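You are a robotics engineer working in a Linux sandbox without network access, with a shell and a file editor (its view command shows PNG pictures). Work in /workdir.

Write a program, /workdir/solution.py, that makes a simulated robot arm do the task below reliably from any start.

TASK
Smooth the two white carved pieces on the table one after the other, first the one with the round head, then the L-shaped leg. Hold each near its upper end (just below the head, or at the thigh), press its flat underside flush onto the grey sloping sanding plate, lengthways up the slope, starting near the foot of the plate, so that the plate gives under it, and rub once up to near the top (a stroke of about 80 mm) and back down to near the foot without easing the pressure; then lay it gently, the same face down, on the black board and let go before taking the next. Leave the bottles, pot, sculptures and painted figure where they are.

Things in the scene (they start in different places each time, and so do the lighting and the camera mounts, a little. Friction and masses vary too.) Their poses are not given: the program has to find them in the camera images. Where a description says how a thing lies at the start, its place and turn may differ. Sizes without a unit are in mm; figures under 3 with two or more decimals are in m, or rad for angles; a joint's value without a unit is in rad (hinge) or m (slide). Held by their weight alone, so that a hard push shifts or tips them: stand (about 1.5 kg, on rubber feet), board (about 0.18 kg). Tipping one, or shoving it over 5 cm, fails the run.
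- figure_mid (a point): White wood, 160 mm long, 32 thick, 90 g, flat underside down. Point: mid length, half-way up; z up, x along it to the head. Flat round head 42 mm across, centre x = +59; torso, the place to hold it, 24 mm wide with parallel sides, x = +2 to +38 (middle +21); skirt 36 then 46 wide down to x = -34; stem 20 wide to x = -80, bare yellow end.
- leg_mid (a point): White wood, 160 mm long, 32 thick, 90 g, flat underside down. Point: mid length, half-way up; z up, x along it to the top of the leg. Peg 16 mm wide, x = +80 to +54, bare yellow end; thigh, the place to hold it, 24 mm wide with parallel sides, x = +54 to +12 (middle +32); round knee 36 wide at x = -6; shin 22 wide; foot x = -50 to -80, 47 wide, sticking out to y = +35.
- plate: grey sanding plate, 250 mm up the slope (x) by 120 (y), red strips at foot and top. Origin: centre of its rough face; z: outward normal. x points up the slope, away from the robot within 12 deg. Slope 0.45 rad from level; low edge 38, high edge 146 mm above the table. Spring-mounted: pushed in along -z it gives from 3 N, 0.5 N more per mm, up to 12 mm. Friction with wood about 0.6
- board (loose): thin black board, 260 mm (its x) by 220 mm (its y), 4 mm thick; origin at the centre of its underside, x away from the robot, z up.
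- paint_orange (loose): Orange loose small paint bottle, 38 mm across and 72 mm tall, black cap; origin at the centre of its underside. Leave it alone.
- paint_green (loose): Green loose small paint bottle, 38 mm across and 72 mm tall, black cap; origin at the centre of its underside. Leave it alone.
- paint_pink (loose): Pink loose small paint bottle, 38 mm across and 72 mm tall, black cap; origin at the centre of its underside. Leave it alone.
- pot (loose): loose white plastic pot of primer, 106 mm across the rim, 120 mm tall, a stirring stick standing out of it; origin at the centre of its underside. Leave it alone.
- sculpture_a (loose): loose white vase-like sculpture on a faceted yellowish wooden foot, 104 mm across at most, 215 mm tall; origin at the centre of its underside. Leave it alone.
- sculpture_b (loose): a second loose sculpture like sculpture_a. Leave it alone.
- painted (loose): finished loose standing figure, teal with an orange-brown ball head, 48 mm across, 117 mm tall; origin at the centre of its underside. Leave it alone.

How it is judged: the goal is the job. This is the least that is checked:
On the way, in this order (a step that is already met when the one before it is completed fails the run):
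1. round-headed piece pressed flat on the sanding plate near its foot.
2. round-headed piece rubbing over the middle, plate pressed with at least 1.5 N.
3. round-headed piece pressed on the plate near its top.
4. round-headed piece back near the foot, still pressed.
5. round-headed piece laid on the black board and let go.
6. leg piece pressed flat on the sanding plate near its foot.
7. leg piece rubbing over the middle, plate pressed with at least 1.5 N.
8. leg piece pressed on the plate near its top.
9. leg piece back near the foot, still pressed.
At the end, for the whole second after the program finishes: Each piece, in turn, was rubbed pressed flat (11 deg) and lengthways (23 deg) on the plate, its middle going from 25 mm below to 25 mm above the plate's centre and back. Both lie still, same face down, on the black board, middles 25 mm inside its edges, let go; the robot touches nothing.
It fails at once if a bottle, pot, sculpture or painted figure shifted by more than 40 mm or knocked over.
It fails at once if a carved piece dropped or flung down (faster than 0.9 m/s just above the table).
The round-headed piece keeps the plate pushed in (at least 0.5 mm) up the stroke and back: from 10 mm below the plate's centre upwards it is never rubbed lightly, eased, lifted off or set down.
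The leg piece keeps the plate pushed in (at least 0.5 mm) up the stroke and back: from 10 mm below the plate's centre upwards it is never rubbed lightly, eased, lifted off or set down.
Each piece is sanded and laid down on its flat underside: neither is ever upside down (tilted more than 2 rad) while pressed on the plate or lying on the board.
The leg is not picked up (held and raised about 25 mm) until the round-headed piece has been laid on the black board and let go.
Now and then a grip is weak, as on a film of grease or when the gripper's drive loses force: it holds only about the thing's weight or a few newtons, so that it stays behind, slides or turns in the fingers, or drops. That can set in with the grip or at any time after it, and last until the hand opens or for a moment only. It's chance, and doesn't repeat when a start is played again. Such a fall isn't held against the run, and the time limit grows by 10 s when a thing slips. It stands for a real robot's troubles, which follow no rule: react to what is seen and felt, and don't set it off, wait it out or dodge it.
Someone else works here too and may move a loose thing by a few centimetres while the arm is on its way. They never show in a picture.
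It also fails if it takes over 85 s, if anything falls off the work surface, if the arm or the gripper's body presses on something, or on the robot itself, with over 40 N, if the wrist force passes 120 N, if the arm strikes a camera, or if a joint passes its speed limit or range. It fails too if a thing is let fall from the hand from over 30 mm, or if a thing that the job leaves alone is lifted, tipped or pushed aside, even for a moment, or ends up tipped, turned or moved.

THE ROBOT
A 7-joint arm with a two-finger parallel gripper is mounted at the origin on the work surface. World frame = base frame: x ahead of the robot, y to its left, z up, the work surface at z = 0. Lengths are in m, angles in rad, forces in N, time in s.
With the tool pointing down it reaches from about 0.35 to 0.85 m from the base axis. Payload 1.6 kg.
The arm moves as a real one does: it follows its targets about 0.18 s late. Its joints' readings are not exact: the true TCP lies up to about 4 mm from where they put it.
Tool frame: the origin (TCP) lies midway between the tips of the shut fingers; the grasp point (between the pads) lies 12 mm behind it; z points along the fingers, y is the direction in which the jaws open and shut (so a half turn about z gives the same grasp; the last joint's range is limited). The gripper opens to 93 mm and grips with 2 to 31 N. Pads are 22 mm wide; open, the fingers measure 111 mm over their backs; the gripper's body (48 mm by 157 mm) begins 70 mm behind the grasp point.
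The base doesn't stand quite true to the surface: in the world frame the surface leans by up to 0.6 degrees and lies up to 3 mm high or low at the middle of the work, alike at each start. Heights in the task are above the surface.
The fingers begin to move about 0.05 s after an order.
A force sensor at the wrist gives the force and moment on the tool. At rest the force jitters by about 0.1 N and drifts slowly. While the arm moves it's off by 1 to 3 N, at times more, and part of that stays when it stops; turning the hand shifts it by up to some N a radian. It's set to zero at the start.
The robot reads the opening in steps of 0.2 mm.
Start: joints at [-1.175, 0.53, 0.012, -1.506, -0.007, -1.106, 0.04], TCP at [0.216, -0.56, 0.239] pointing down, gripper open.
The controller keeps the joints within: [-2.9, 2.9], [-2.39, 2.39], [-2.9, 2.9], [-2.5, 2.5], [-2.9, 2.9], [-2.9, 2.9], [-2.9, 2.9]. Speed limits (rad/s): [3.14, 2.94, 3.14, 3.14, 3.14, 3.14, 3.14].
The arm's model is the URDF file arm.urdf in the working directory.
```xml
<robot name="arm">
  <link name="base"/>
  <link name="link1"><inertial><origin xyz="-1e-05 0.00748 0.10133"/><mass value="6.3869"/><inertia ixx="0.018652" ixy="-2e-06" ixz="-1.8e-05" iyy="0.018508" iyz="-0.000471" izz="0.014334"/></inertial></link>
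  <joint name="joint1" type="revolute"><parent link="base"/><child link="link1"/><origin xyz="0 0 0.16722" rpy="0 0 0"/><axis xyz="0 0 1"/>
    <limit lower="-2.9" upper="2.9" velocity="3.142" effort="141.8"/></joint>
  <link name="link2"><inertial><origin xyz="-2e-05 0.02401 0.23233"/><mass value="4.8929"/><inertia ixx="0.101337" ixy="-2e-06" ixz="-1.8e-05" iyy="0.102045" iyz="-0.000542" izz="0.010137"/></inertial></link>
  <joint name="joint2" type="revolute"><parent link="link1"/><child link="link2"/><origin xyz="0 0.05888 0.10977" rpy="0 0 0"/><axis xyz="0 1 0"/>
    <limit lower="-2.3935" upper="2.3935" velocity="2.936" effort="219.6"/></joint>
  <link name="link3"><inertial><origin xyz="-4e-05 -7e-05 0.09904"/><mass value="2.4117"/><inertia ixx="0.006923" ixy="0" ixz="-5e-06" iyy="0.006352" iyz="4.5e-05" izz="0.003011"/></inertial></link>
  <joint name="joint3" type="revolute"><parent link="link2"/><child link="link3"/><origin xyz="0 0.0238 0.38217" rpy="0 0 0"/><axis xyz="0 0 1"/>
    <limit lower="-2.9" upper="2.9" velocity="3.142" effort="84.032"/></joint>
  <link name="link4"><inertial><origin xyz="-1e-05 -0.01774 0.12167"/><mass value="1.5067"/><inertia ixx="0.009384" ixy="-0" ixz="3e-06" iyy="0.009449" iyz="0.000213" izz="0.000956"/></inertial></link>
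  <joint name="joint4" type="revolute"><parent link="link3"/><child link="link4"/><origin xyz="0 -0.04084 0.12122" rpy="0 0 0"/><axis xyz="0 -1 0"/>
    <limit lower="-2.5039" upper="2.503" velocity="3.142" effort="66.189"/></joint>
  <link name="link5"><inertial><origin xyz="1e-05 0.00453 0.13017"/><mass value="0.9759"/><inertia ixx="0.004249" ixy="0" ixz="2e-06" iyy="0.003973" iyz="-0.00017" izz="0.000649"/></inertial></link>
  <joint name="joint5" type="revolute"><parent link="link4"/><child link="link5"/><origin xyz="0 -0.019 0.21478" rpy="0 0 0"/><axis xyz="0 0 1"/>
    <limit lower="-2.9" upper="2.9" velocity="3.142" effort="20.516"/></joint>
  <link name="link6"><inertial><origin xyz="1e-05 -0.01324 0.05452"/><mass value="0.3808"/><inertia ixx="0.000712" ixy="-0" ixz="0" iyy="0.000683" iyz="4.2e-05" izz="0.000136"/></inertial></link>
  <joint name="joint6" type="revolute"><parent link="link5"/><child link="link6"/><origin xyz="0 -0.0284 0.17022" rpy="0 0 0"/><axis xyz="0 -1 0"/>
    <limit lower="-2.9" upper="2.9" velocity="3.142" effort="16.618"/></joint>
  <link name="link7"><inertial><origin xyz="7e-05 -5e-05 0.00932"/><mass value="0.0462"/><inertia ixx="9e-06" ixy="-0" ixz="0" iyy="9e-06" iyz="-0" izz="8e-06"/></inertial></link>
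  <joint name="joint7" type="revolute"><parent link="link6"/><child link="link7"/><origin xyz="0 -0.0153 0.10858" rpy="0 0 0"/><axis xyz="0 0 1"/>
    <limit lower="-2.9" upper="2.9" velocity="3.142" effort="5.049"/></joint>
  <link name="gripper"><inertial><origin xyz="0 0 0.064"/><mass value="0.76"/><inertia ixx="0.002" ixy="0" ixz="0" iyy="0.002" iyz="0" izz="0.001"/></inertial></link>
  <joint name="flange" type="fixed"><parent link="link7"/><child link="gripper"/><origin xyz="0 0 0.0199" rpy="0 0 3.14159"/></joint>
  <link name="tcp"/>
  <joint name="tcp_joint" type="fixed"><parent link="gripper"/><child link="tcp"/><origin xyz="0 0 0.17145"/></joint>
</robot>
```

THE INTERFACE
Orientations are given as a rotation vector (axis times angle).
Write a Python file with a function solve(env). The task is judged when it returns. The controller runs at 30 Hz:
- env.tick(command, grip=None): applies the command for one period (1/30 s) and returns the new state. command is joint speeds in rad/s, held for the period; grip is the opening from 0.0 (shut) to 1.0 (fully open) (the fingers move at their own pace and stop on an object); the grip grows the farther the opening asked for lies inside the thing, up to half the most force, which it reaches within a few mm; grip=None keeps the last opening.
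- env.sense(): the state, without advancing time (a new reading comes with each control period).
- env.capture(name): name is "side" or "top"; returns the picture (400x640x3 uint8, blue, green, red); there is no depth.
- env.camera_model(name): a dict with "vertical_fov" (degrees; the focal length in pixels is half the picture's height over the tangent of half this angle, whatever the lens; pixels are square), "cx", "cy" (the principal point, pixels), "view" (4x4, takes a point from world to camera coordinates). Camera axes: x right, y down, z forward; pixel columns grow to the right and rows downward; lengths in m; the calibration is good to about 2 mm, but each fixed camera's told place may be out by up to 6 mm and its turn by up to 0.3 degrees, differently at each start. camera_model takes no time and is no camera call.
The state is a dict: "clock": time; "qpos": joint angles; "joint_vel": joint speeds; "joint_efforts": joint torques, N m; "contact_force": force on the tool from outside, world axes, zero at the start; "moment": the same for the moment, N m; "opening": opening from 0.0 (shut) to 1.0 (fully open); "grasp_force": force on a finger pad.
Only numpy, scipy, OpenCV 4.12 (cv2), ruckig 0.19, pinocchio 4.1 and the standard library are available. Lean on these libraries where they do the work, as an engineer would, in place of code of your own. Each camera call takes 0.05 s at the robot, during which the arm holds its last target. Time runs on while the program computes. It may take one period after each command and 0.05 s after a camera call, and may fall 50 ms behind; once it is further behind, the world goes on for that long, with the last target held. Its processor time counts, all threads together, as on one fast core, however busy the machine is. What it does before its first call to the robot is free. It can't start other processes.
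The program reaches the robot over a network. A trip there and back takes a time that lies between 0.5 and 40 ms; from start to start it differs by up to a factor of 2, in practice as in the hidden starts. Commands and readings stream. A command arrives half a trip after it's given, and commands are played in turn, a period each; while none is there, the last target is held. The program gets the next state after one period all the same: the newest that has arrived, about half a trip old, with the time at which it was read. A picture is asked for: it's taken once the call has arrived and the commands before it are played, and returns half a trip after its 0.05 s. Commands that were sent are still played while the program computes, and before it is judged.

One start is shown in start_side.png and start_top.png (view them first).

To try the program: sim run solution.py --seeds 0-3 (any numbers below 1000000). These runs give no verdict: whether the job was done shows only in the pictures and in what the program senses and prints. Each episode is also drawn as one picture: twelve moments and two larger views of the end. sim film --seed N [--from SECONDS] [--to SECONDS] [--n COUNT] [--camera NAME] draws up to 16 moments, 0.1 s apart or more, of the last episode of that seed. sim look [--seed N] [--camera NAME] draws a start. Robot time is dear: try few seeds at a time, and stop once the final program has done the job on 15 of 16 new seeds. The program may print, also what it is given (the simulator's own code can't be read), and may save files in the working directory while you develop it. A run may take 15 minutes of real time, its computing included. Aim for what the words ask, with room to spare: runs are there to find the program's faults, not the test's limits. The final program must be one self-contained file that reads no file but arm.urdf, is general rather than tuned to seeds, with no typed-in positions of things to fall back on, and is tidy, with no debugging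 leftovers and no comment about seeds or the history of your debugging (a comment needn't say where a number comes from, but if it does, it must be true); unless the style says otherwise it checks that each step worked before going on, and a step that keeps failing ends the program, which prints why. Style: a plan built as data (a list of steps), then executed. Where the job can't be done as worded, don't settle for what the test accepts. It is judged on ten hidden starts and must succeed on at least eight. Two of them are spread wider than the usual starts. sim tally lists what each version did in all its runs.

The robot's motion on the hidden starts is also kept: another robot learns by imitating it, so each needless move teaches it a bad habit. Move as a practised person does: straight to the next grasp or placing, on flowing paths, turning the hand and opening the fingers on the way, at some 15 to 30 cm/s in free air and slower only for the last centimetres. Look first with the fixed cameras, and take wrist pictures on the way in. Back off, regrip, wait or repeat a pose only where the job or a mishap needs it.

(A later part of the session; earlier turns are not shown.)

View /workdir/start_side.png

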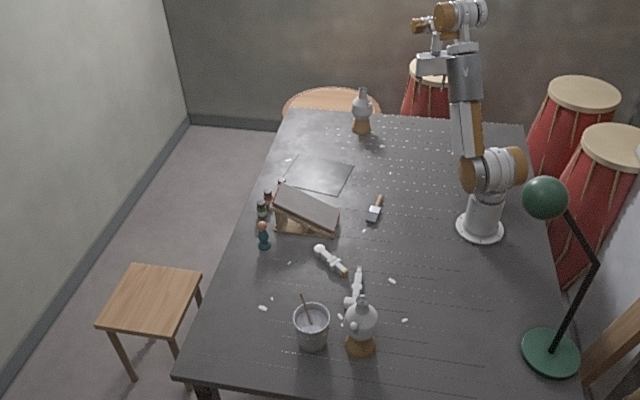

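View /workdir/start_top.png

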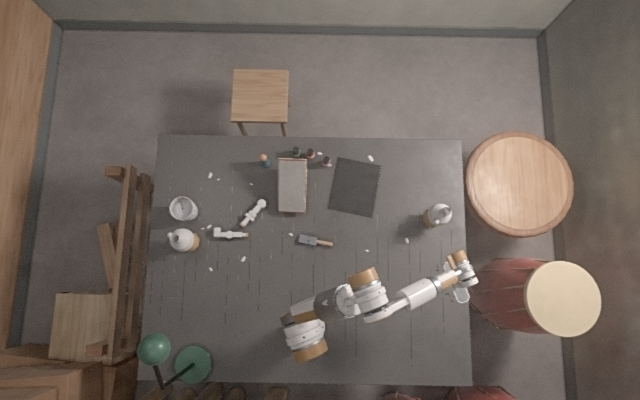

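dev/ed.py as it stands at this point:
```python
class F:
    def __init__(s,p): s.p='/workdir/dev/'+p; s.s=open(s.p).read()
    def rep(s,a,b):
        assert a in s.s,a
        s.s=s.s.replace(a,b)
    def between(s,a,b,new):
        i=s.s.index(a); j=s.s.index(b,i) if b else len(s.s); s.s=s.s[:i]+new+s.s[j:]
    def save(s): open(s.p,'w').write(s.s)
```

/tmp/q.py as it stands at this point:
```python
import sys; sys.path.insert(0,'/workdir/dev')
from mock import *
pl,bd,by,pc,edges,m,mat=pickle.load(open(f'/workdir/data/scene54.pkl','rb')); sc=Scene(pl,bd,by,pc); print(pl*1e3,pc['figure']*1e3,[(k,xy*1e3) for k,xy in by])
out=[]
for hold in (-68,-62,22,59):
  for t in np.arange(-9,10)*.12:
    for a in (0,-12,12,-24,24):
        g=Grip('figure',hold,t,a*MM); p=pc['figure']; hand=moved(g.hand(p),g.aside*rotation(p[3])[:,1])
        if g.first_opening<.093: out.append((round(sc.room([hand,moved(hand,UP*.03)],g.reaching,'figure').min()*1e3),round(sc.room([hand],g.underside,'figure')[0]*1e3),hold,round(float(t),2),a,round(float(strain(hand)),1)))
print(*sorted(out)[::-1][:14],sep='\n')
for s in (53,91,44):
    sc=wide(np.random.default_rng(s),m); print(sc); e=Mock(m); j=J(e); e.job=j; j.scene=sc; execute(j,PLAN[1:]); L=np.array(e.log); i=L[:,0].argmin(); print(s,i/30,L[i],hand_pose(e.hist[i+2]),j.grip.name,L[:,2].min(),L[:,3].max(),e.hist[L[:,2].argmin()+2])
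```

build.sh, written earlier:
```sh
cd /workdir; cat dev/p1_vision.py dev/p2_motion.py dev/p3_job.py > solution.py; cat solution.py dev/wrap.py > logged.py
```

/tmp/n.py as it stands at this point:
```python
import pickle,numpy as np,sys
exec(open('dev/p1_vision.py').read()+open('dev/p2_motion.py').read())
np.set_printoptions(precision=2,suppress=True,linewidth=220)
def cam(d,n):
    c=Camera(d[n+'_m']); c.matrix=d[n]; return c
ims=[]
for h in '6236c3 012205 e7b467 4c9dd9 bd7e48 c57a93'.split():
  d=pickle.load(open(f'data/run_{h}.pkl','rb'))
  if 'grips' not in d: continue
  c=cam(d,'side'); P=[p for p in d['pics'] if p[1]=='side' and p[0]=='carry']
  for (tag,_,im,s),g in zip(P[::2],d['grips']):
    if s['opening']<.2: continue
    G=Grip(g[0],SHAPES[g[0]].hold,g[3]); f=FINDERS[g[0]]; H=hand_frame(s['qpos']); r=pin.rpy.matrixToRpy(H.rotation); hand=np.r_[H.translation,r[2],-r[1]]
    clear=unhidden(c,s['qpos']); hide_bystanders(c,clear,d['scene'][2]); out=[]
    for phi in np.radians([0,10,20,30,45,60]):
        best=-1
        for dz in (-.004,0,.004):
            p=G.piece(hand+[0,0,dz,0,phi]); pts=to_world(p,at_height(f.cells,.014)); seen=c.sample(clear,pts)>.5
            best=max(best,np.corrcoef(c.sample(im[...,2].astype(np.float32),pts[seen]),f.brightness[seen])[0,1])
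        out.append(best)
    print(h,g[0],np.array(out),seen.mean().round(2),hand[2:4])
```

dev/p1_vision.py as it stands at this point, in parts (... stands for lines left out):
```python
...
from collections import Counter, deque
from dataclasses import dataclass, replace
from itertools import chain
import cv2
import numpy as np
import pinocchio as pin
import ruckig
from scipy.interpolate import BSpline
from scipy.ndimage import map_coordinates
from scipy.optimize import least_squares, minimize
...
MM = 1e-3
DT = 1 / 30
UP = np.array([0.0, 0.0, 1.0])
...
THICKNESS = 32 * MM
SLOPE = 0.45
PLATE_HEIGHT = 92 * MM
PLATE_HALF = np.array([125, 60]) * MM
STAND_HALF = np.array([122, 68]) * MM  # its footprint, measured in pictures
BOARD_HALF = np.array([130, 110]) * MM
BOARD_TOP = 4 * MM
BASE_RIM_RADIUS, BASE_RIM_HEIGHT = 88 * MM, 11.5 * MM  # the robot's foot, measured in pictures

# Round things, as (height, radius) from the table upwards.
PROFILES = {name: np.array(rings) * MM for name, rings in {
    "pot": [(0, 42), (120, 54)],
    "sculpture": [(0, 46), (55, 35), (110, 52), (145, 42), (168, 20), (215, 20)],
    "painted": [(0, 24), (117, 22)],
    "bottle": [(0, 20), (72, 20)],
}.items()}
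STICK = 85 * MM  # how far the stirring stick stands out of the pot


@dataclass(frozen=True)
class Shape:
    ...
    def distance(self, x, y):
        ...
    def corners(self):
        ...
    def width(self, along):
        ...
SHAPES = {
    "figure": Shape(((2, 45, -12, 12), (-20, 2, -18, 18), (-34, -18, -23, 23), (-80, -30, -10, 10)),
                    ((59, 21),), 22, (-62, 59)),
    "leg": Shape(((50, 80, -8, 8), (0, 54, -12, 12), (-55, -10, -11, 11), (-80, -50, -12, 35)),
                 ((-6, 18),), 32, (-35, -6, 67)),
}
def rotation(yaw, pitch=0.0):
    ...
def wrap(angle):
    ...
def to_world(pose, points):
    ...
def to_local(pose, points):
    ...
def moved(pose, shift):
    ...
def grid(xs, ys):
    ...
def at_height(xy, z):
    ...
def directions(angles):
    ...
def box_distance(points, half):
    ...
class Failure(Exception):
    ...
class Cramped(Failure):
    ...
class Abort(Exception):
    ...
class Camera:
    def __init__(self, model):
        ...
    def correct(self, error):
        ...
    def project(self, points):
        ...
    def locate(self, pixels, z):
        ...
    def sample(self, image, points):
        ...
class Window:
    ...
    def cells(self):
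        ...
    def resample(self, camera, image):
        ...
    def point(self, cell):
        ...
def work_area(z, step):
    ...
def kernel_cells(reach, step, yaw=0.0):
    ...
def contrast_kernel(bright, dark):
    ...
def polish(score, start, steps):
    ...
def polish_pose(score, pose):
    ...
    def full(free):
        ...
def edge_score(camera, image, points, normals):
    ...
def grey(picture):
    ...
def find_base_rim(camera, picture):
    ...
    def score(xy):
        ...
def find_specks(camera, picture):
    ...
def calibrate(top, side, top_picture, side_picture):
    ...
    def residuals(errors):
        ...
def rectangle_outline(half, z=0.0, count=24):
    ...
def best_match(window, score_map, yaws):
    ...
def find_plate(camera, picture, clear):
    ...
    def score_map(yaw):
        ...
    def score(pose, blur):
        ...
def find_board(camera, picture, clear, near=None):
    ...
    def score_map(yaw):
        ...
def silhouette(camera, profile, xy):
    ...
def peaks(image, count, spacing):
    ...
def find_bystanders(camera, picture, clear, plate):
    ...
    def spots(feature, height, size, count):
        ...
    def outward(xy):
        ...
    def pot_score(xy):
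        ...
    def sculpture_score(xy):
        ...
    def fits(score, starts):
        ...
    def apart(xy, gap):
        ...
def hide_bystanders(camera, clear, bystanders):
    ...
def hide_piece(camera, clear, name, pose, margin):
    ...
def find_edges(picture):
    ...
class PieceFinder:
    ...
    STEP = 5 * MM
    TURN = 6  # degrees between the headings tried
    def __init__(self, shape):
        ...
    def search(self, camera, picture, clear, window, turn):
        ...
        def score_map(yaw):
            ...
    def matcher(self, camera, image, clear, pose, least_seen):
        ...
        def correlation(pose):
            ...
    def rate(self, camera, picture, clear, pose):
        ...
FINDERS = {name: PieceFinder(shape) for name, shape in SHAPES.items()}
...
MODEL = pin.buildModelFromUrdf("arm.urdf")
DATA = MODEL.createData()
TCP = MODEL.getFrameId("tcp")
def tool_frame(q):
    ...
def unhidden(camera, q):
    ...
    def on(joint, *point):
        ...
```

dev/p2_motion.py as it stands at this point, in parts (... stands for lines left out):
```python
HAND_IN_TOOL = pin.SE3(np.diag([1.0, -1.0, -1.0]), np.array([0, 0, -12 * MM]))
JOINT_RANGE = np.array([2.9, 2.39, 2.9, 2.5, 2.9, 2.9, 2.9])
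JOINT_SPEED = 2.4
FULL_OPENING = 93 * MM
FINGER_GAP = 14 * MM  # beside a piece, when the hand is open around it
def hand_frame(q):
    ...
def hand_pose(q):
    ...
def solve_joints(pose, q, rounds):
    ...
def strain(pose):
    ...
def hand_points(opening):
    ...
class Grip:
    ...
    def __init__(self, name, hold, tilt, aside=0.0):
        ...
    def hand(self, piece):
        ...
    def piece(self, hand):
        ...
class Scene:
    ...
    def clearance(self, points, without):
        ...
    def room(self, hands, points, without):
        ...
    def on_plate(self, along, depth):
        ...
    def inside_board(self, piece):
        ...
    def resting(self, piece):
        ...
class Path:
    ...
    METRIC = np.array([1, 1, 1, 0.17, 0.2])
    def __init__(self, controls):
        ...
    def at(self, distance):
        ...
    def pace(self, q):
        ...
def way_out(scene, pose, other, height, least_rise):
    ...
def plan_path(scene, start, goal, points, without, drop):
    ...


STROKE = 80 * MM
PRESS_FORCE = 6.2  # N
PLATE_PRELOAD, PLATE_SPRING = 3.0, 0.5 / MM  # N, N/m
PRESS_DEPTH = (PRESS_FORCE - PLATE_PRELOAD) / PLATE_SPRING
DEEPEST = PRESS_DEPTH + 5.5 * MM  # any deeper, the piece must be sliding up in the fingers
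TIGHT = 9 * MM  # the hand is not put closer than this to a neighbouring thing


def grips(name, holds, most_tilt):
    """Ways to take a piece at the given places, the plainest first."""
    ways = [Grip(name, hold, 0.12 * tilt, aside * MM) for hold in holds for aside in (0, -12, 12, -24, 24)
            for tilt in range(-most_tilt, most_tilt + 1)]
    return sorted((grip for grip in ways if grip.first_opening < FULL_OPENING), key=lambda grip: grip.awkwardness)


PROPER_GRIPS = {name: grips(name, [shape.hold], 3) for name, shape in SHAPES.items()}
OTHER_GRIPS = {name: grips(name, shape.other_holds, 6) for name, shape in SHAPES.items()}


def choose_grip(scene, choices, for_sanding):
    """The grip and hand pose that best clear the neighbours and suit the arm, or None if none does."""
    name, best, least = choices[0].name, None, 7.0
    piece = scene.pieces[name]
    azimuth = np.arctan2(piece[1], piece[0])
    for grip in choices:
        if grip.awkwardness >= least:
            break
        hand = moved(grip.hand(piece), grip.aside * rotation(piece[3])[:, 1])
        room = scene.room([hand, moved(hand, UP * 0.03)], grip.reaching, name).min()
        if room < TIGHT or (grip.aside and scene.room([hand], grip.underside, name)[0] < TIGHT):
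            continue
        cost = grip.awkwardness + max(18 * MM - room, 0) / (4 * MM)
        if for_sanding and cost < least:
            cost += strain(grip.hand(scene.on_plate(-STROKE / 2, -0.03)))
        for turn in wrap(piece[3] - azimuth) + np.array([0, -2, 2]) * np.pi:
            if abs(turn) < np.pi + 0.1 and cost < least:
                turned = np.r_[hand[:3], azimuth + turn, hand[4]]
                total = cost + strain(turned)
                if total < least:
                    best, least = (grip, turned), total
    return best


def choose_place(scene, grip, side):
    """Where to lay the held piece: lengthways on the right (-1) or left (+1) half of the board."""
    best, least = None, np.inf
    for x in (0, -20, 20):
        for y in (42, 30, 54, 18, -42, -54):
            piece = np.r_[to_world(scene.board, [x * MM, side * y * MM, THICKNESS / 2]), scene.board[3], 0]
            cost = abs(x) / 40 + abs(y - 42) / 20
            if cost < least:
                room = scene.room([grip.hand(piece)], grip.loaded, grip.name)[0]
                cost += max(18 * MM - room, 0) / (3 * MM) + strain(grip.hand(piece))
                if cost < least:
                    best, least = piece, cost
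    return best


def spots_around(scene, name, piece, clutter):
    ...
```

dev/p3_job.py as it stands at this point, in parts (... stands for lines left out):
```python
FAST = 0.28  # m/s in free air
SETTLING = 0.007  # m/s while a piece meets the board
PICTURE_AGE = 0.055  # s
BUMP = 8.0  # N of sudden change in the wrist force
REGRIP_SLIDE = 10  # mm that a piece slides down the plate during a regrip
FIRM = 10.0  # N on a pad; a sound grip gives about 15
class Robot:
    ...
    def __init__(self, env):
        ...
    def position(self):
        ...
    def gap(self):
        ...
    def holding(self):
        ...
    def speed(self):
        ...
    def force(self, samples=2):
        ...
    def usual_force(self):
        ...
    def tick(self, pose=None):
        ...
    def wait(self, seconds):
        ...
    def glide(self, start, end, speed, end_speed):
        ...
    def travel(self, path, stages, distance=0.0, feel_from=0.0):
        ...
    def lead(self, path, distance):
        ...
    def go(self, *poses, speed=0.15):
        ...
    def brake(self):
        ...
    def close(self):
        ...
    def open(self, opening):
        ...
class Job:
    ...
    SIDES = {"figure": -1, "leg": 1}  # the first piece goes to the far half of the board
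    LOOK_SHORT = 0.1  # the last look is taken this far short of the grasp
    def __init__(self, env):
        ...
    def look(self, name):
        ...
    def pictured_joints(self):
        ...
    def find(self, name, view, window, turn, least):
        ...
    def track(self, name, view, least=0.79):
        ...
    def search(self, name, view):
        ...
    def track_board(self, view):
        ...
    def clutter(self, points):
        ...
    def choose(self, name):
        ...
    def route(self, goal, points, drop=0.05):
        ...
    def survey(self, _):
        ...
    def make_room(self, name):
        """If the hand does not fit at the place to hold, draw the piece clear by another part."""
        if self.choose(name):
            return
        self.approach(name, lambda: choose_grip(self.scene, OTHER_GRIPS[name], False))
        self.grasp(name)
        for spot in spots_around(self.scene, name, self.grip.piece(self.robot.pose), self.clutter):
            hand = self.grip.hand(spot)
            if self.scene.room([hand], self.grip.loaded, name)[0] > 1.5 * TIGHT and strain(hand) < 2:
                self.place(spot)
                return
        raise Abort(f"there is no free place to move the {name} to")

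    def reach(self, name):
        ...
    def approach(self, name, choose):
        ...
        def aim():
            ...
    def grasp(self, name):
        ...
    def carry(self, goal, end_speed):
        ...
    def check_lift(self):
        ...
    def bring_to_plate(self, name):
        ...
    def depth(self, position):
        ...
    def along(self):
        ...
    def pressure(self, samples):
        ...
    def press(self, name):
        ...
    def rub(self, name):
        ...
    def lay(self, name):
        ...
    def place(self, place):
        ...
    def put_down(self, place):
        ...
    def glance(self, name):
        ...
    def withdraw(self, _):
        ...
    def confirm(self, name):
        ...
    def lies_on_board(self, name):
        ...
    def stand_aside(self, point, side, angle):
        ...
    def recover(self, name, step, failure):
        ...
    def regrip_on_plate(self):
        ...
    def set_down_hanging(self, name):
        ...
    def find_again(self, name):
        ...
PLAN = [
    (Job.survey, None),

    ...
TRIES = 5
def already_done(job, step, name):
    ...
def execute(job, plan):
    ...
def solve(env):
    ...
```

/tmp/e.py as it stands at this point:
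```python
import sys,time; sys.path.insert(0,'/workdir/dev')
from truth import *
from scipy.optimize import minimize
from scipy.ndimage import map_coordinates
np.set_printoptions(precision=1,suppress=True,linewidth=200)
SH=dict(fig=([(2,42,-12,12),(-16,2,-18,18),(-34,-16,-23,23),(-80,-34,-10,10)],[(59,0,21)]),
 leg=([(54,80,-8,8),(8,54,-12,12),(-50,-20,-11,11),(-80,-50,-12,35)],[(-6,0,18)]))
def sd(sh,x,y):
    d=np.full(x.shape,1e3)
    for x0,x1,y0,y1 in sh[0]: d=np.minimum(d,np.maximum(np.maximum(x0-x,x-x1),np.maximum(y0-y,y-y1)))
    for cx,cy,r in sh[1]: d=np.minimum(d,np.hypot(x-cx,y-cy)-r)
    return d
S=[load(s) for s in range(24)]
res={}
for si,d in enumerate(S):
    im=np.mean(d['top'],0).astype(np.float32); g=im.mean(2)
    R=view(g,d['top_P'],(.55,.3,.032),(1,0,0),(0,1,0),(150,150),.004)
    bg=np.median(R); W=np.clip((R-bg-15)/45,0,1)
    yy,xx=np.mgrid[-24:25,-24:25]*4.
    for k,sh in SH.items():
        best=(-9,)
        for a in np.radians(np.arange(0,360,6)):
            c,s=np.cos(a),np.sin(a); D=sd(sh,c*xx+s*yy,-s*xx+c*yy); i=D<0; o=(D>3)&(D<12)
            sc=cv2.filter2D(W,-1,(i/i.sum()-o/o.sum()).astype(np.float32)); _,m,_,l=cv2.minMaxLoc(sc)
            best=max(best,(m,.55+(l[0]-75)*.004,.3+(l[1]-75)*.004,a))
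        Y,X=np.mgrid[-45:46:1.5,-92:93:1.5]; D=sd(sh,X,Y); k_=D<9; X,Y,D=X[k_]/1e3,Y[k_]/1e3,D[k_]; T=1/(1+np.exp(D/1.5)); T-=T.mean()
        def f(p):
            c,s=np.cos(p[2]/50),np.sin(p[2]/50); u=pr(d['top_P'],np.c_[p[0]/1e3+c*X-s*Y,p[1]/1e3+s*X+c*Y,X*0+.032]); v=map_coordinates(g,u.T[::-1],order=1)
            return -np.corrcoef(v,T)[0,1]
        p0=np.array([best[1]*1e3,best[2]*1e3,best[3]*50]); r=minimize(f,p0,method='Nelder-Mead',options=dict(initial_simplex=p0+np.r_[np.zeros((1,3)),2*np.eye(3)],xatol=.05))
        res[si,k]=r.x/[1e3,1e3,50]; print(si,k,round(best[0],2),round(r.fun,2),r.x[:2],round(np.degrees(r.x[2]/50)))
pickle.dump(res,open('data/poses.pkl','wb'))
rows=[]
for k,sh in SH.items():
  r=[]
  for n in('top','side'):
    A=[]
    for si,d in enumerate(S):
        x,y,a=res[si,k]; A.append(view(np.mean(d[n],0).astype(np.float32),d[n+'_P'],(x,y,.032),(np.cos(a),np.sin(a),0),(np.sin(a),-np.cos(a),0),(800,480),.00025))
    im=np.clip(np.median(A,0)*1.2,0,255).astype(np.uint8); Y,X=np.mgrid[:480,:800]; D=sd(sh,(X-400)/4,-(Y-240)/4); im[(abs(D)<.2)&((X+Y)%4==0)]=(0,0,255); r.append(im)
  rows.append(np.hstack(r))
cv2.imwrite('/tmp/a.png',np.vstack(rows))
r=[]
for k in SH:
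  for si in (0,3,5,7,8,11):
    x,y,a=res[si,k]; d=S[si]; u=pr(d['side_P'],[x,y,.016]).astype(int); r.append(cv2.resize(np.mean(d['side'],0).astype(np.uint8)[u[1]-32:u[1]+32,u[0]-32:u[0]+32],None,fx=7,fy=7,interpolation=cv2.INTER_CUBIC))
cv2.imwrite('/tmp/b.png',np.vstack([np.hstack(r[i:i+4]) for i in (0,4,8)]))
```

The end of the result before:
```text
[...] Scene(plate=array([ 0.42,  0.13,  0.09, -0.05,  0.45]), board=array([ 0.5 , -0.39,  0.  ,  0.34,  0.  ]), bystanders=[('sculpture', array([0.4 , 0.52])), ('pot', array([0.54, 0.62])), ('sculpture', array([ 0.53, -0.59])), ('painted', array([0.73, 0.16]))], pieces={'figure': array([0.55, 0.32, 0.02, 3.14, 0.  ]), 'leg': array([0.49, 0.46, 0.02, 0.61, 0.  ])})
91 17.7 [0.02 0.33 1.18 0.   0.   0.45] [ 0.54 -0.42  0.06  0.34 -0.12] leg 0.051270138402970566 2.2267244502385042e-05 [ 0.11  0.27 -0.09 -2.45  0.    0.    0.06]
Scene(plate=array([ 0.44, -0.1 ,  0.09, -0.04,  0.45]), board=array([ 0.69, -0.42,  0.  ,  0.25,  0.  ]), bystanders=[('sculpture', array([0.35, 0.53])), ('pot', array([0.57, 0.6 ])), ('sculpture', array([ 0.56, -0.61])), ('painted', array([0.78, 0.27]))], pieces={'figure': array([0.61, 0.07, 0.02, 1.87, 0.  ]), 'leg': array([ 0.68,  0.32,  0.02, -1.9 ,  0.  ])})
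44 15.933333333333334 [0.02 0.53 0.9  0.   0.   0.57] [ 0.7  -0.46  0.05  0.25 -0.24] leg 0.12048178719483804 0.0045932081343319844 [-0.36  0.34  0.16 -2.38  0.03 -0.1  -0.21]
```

```bash
cd /workdir; python3 - <<'E'
import sys; sys.path.insert(0,'dev')
from ed import F
f=F('p1_vision.py'); f.rep("[(0, 24), (117, 22)]","[(0, 24), (20, 24), (35, 20), (117, 19)]"); f.save()
f=F('p2_motion.py')
f.rep("def choose_grip(scene, choices, for_sanding):","def choose_grip(scene, choices, for_sanding, tight=TIGHT):"); f.rep("if room < TIGHT or (grip.aside and scene.room([hand], grip.underside, name)[0] < TIGHT)","if room < tight or (grip.aside and scene.room([hand], grip.underside, name)[0] < TIGHT)")
f.rep("for x in (0, -20, 20):","for x in (0, -20, 20, -40):"); f.rep("cost += max(18 * MM - room, 0) / (3 * MM) + strain(grip.hand(piece))","cost += max(18 * MM - room, 0) / (3 * MM) + 100 * (room < 0) + strain(grip.hand(piece))")
f.rep("# the hand is not put closer than this to a neighbouring thing","# the least room left between the hand and a neighbouring thing, where there is a choice")
f.save()
f=F('p3_job.py')
f.rep("self.approach(name, lambda: choose_grip(self.scene, OTHER_GRIPS[name], False))","""self.approach(name, lambda: choose_grip(self.scene, OTHER_GRIPS[name], False)
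                      or choose_grip(self.scene, OTHER_GRIPS[name], False, tight=TIGHT / 3))""")
f.save()
E
sh dev/build.sh; OMP_NUM_THREADS=1 python3 /tmp/q.py | cut -c1-150 | head -5;  sim run logged.py --seeds 54,65,81,74,70,60 | grep -v drawn
```

```text
[470.69 101.25  92.    29.78 450.  ] [ 651.93  168.59   16.   1342.34    0.  ] [('sculpture', array([402.27, 577.78])), ('sculpture', array([ 489.88, 
(6, 14, 59, -0.12, 12, 0.0)
(6, 14, 59, -1.08, 12, 0.2)
(5, 17, 59, -0.12, 0, 0.0)
(5, 17, 59, -1.08, 0, 0.2)
seed 54: ran (45.16 s, 0.7 s of it while the program computed)
  peaks (forces smoothed over 0.04 s; joint_speed as a share of its limit): {'wrist_N': 6.23, 'joint_speed': 0.6}; upsets: ['figure was moved 30 mm at 4.9 s']
  printed:
    both pieces are sanded and lie on the board
    LOG 4eb7ce | T0.95/202 T0.94/476 S0.88/31 r0.00 r0.00 r0.00 r0.00 r0.00 r0.00 r0.00 r0.00 S0.74/1 r0.73 T0.94/1 S0.94/1 r0.94 T0.95/6 T0.96/6 T0.96/0 T0.96/0 T0.96/0 T0.96/0 T0.96/0 | rub F 5.1..7.0 n 17.2 stroke 80; rub F 5.6..7.0 n 16.6 stroke 80 | weak 0 [] | inside [64, 73]
seed 65: ran (36.19 s, 0.56 s of it while the program computed)
  peaks (forces smoothed over 0.04 s; joint_speed as a share of its limit): {'wrist_N': 22.25, 'joint_speed': 0.43}; upsets: ['figure was moved 23 mm at 3.9 s']
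  printed:
    6.2 s, bring_to_plate figure: the grip went weak
    both pieces are sanded and lie on the board
    LOG 8ed4de | T0.96/284 T0.85/126 S0.95/21 r0.93 T0.86/0 S0.77/1 r0.20 r-0.20 r-0.20 r-0.17 r-0.10 r-0.04 r0.05 r0.14 T0.96/2 T0.96/0 T0.96/17 T0.96/0 T0.96/0 T0.96/0 T0.96/0 | rub F 4.8..7.0 n 12.8 stroke 80; rub F 5.4..6.9 n 13.9 stroke 80 | weak 2 [('bring_to_plate', 6.22, 7.1), ('bring_to_plate', 6.25, 5.8)] | inside [66, 76]
seed 81: ran (42.88 s, 0.68 s of it while the program computed)
  peaks (forces smoothed over 0.04 s; joint_speed as a share of its limit): {'wrist_N': 9.67, 'joint_speed': 0.59}
  printed:
    both pieces are sanded and lie on the board
    LOG 41bb6b | T0.93/337 T0.95/473 S0.96/1 r0.94 T0.94/1 S0.98/1 r0.92 S0.96/1 r0.96 T0.95/2 T0.95/0 T0.97/3 T0.95/0 T0.95/0 T0.97/0 T0.97/0 | rub F 5.9..7.3 n 16.0 stroke 80; rub F 5.4..7.0 n 15.7 stroke 80 | weak 0 [] | inside [67, 69]
seed 74: ran (40.46 s, 0.56 s of it while the program computed)
  peaks (forces smoothed over 0.04 s; joint_speed as a share of its limit): {'wrist_N': 10.31, 'joint_speed': 0.48}
  printed:
    both pieces are sanded and lie on the board
    LOG 4cbaef | T0.94/292 T0.92/433 S0.95/1 r0.81 T0.93/0 S0.87/1 r0.94 S0.96/2 r0.89 T0.95/8 T0.96/7 T0.95/0 T0.95/0 T0.97/0 T0.96/0 T0.97/0 | rub F 5.7..6.9 n 16.5 stroke 80; rub F 5.6..7.0 n 16.1 stroke 79 | weak 0 [] | inside [61, 74]
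seed 70: ran (40.68 s, 0.54 s of it while the program computed)
  peaks (forces smoothed over 0.04 s; joint_speed as a share of its limit): {'wrist_N': 10.19, 'joint_speed': 0.54}; upsets: ['figure was moved 34 mm at 4.1 s']
  printed:
    21.1 s, make_room leg: the grip went weak
    both pieces are sanded and lie on the board
    LOG d1d355 | T0.96/327 T0.97/150 S0.76/35 r0.81 T0.97/0 S0.76/3 r0.59 r0.05 r0.15 r0.25 r0.26 r0.34 r0.41 r0.40 S0.80/3 r0.66 r0.12 r0.33 r0.59 r0.00 r0.00 r0.00 r0.00 T0.96/4 T0.97/7 T0.96/0 T0.96/0 T0.97/0 T0.96/0 T0.97/0 | rub F 5.8..7.3 n 16.5 stroke 80; rub F 5.3..7.0 n 16.6 stroke 80 | weak 0 [] | inside [65, 69]
seed 60: ran (32.63 s, 0.62 s of it while the program computed)
  peaks (forces smoothed over 0.04 s; joint_speed as a share of its limit): {'wrist_N': 7.63, 'joint_speed': 0.59}
  printed:
    both pieces are sanded and lie on the board
    LOG 1ea282 | T0.97/153 T0.96/297 S0.63/1 r0.53 r0.31 r0.34 r0.36 r0.37 r0.38 r0.41 r0.44 T0.96/1 S0.95/1 r0.86 T0.96/2 T0.95/0 T0.97/2 T0.95/0 T0.96/0 T0.97/0 T0.97/0 | rub F 5.1..6.8 n 14.0 stroke 78; rub F 5.0..6.8 n 15.8 stroke 79 | weak 1 [('bring_to_plate', 5.57, 12.0)] | inside [67, 69]
6 run
```

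```bash
cd /workdir; python3 dev/plot.py 8ed4de 4 36 /tmp/a.png; cat > dev/diff.py <<'E'
import pickle,cv2,numpy as np,sys
R=[]
for h in sys.argv[1:]:
    d=pickle.load(open(f'/workdir/data/run_{h}.pkl','rb')); T=[p[2] for p in d['pics'] if p[1]=='top']
    a,b=[cv2.cvtColor(x[128:262,150:470],cv2.COLOR_BGR2GRAY) for x in (T[0],T[-1])]
    im=cv2.resize(np.dstack([b,b,a]),None,fx=2.05,fy=2.05,interpolation=cv2.INTER_CUBIC); cv2.putText(im,h,(5,20),0,.6,(0,255,255),1); R.append(im)
while len(R)%3: R.append(R[0]*0)
cv2.imwrite('/tmp/b.png',np.vstack([np.hstack(R[i:i+3]) for i in range(0,len(R),3)]))
E
python3 dev/diff.py 4eb7ce 8ed4de 41bb6b 4cbaef d1d355 7c51c9 54f997 f21b06 c57ca0
python3 - <<'E'
import pickle,cv2,numpy as np
d=pickle.load(open('/workdir/data/run_8ed4de.pkl','rb'))
P=[p for p in d['pics'] if p[1]=='side'][-2:]
cv2.imwrite('/tmp/c.png',np.hstack([cv2.resize(p[2][170:280,250:380],None,fx=6,fy=6,interpolation=cv2.INTER_CUBIC) for p in P]))
last=None
for l in d['log']:
    s=l[3]
    if l[0]=='grasp' and s['clock']>15: print(round(s['clock'],2),round(s['opening']*93,1),round(s['grasp_force'],1),s['contact_force'].round(1),l[1].round(3))
E
```

View /tmp/a.png

View /tmp/b.png

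View /tmp/c.png

```text
21.78 90.4 0.0 [ 0.7 -0.4  0.2] [0.581 0.153 0.022 0.111 0.   ]
21.82 90.4 0.0 [ 0.7 -0.8  0.1] [0.581 0.153 0.022 0.111 0.   ]
21.85 88.6 0.0 [ 0.5 -1.  -0.2] [0.581 0.153 0.022 0.111 0.   ]
21.88 85.6 0.0 [ 0.7 -0.9  0.2] [0.581 0.153 0.022 0.111 0.   ]
21.92 82.0 0.0 [ 0.6 -0.7  0.1] [0.581 0.153 0.022 0.111 0.   ]
21.95 78.3 0.0 [ 0.8 -0.9  0.1] [0.581 0.153 0.022 0.111 0.   ]
21.98 74.4 0.0 [ 0.6 -0.9 -0. ] [0.581 0.153 0.022 0.111 0.   ]
22.02 70.5 0.0 [ 0.9 -0.6  0.2] [0.581 0.153 0.022 0.111 0.   ]
22.05 66.6 0.1 [ 0.7 -0.8 -0.2] [0.581 0.153 0.022 0.111 0.   ]
22.08 62.7 0.0 [ 0.6 -1.  -0.1] [0.581 0.153 0.022 0.111 0.   ]
22.12 58.6 0.0 [ 0.7 -0.9  0.1] [0.581 0.153 0.022 0.111 0.   ]
22.15 54.7 0.0 [ 0.7 -0.8 -0.1] [0.581 0.153 0.022 0.111 0.   ]
22.18 50.6 0.1 [ 0.7 -0.8  0.1] [0.581 0.153 0.022 0.111 0.   ]
22.22 46.7 0.1 [ 0.6 -0.9  0. ] [0.581 0.153 0.022 0.111 0.   ]
22.25 42.6 0.1 [ 0.8 -0.7  0.1] [0.581 0.153 0.022 0.111 0.   ]
22.28 38.5 0.1 [ 0.7 -0.9  0.1] [0.581 0.153 0.022 0.111 0.   ]
22.32 34.6 0.1 [ 0.4 -1.  -0.1] [0.581 0.153 0.022 0.111 0.   ]
22.35 30.5 0.1 [ 0.7 -1.1  0.1] [0.581 0.153 0.022 0.111 0.   ]
22.38 26.8 13.8 [ 0.7 -1.4  0.4] [0.581 0.153 0.022 0.111 0.   ]
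22.42 26.5 13.7 [ 0.5 -0.8  0.2] [0.581 0.153 0.022 0.111 0.   ]
22.45 26.5 13.7 [ 0.7 -0.8 -0. ] [0.581 0.153 0.022 0.111 0.   ]
22.48 26.5 13.7 [ 0.8 -0.8  0.1] [0.581 0.153 0.022 0.111 0.   ]
22.52 26.5 13.7 [ 0.6 -0.8  0.2] [0.581 0.153 0.022 0.111 0.   ]
22.55 29.8 0.0 [ 0.7 -0.8 -0.1] [0.581 0.153 0.022 0.111 0.   ]
22.58 36.6 0.0 [ 0.5 -1.   0.1] [0.581 0.153 0.022 0.111 0.   ]
22.62 44.0 0.0 [ 0.4 -0.7 -0.1] [0.581 0.153 0.022 0.111 0.   ]
22.65 48.1 0.0 [ 0.6 -0.7  0. ] [0.581 0.153 0.022 0.111 0.   ]
22.68 50.1 0.0 [ 0.4 -0.7  0.3] [0.581 0.153 0.022 0.111 0.   ]
22.72 51.0 0.0 [ 0.5 -0.8 -0. ] [0.582 0.153 0.022 0.111 0.   ]
22.75 51.5 0.0 [ 0.6 -1.  -0.1] [0.583 0.153 0.022 0.111 0.   ]
22.78 51.7 0.0 [ 0.6 -0.8  0.1] [0.584 0.153 0.022 0.111 0.   ]
22.82 51.9 0.0 [ 0.7 -0.8 -0. ] [0.586 0.153 0.022 0.111 0.   ]
22.85 51.9 0.0 [ 0.4 -0.9 -0.1] [0.589 0.154 0.022 0.111 0.   ]
22.88 52.0 0.0 [ 0.2 -1.1  0.1] [0.591 0.154 0.022 0.111 0.   ]
22.92 52.0 0.0 [ 0.3 -0.9  0.1] [0.593 0.154 0.022 0.111 0.   ]
22.95 52.0 0.0 [ 0.7 -0.7  0.3] [0.594 0.154 0.022 0.111 0.   ]
22.98 52.0 0.0 [ 0.2 -1.1 -0.2] [0.595 0.154 0.022 0.111 0.   ]
23.02 52.0 0.0 [ 0.1 -1.2 -0. ] [0.596 0.154 0.022 0.111 0.   ]
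23.05 52.0 0.0 [ 0.5 -0.8  0.3] [0.596 0.154 0.022 0.111 0.   ]
23.08 52.0 0.0 [ 0.4 -0.4  0.4] [0.596 0.154 0.022 0.111 0.   ]
23.12 52.0 0.0 [ 0.6 -0.7  0.2] [0.596 0.154 0.022 0.111 0.   ]
23.15 52.0 0.0 [ 0.6 -0.3  0.2] [0.596 0.154 0.022 0.111 0.   ]
23.18 50.1 0.0 [ 0.8 -0.5 -0.2] [0.596 0.154 0.022 0.111 0.   ]
23.22 47.2 0.0 [ 0.6 -0.6 -0.2] [0.596 0.154 0.022 0.111 0.   ]
23.25 43.7 0.0 [ 0.4 -0.7  0. ] [0.596 0.154 0.022 0.111 0.   ]
23.28 40.0 0.0 [ 0.3 -0.5  0.1] [0.596 0.154 0.022 0.111 0.   ]
23.32 36.0 0.0 [ 0.3 -0.8  0. ] [0.596 0.154 0.022 0.111 0.   ]
23.35 32.1 0.0 [ 0.4 -0.8  0.1] [0.596 0.154 0.022 0.111 0.   ]
23.38 28.2 0.0 [ 0.3 -0.5 -0.1] [0.596 0.154 0.022 0.111 0.   ]
23.42 25.0 15.0 [ 0.2 -0.6 -0.3] [0.596 0.154 0.022 0.111 0.   ]
23.45 24.9 15.0 [ 0.3 -0.9 -0.3] [0.596 0.154 0.022 0.111 0.   ]
```

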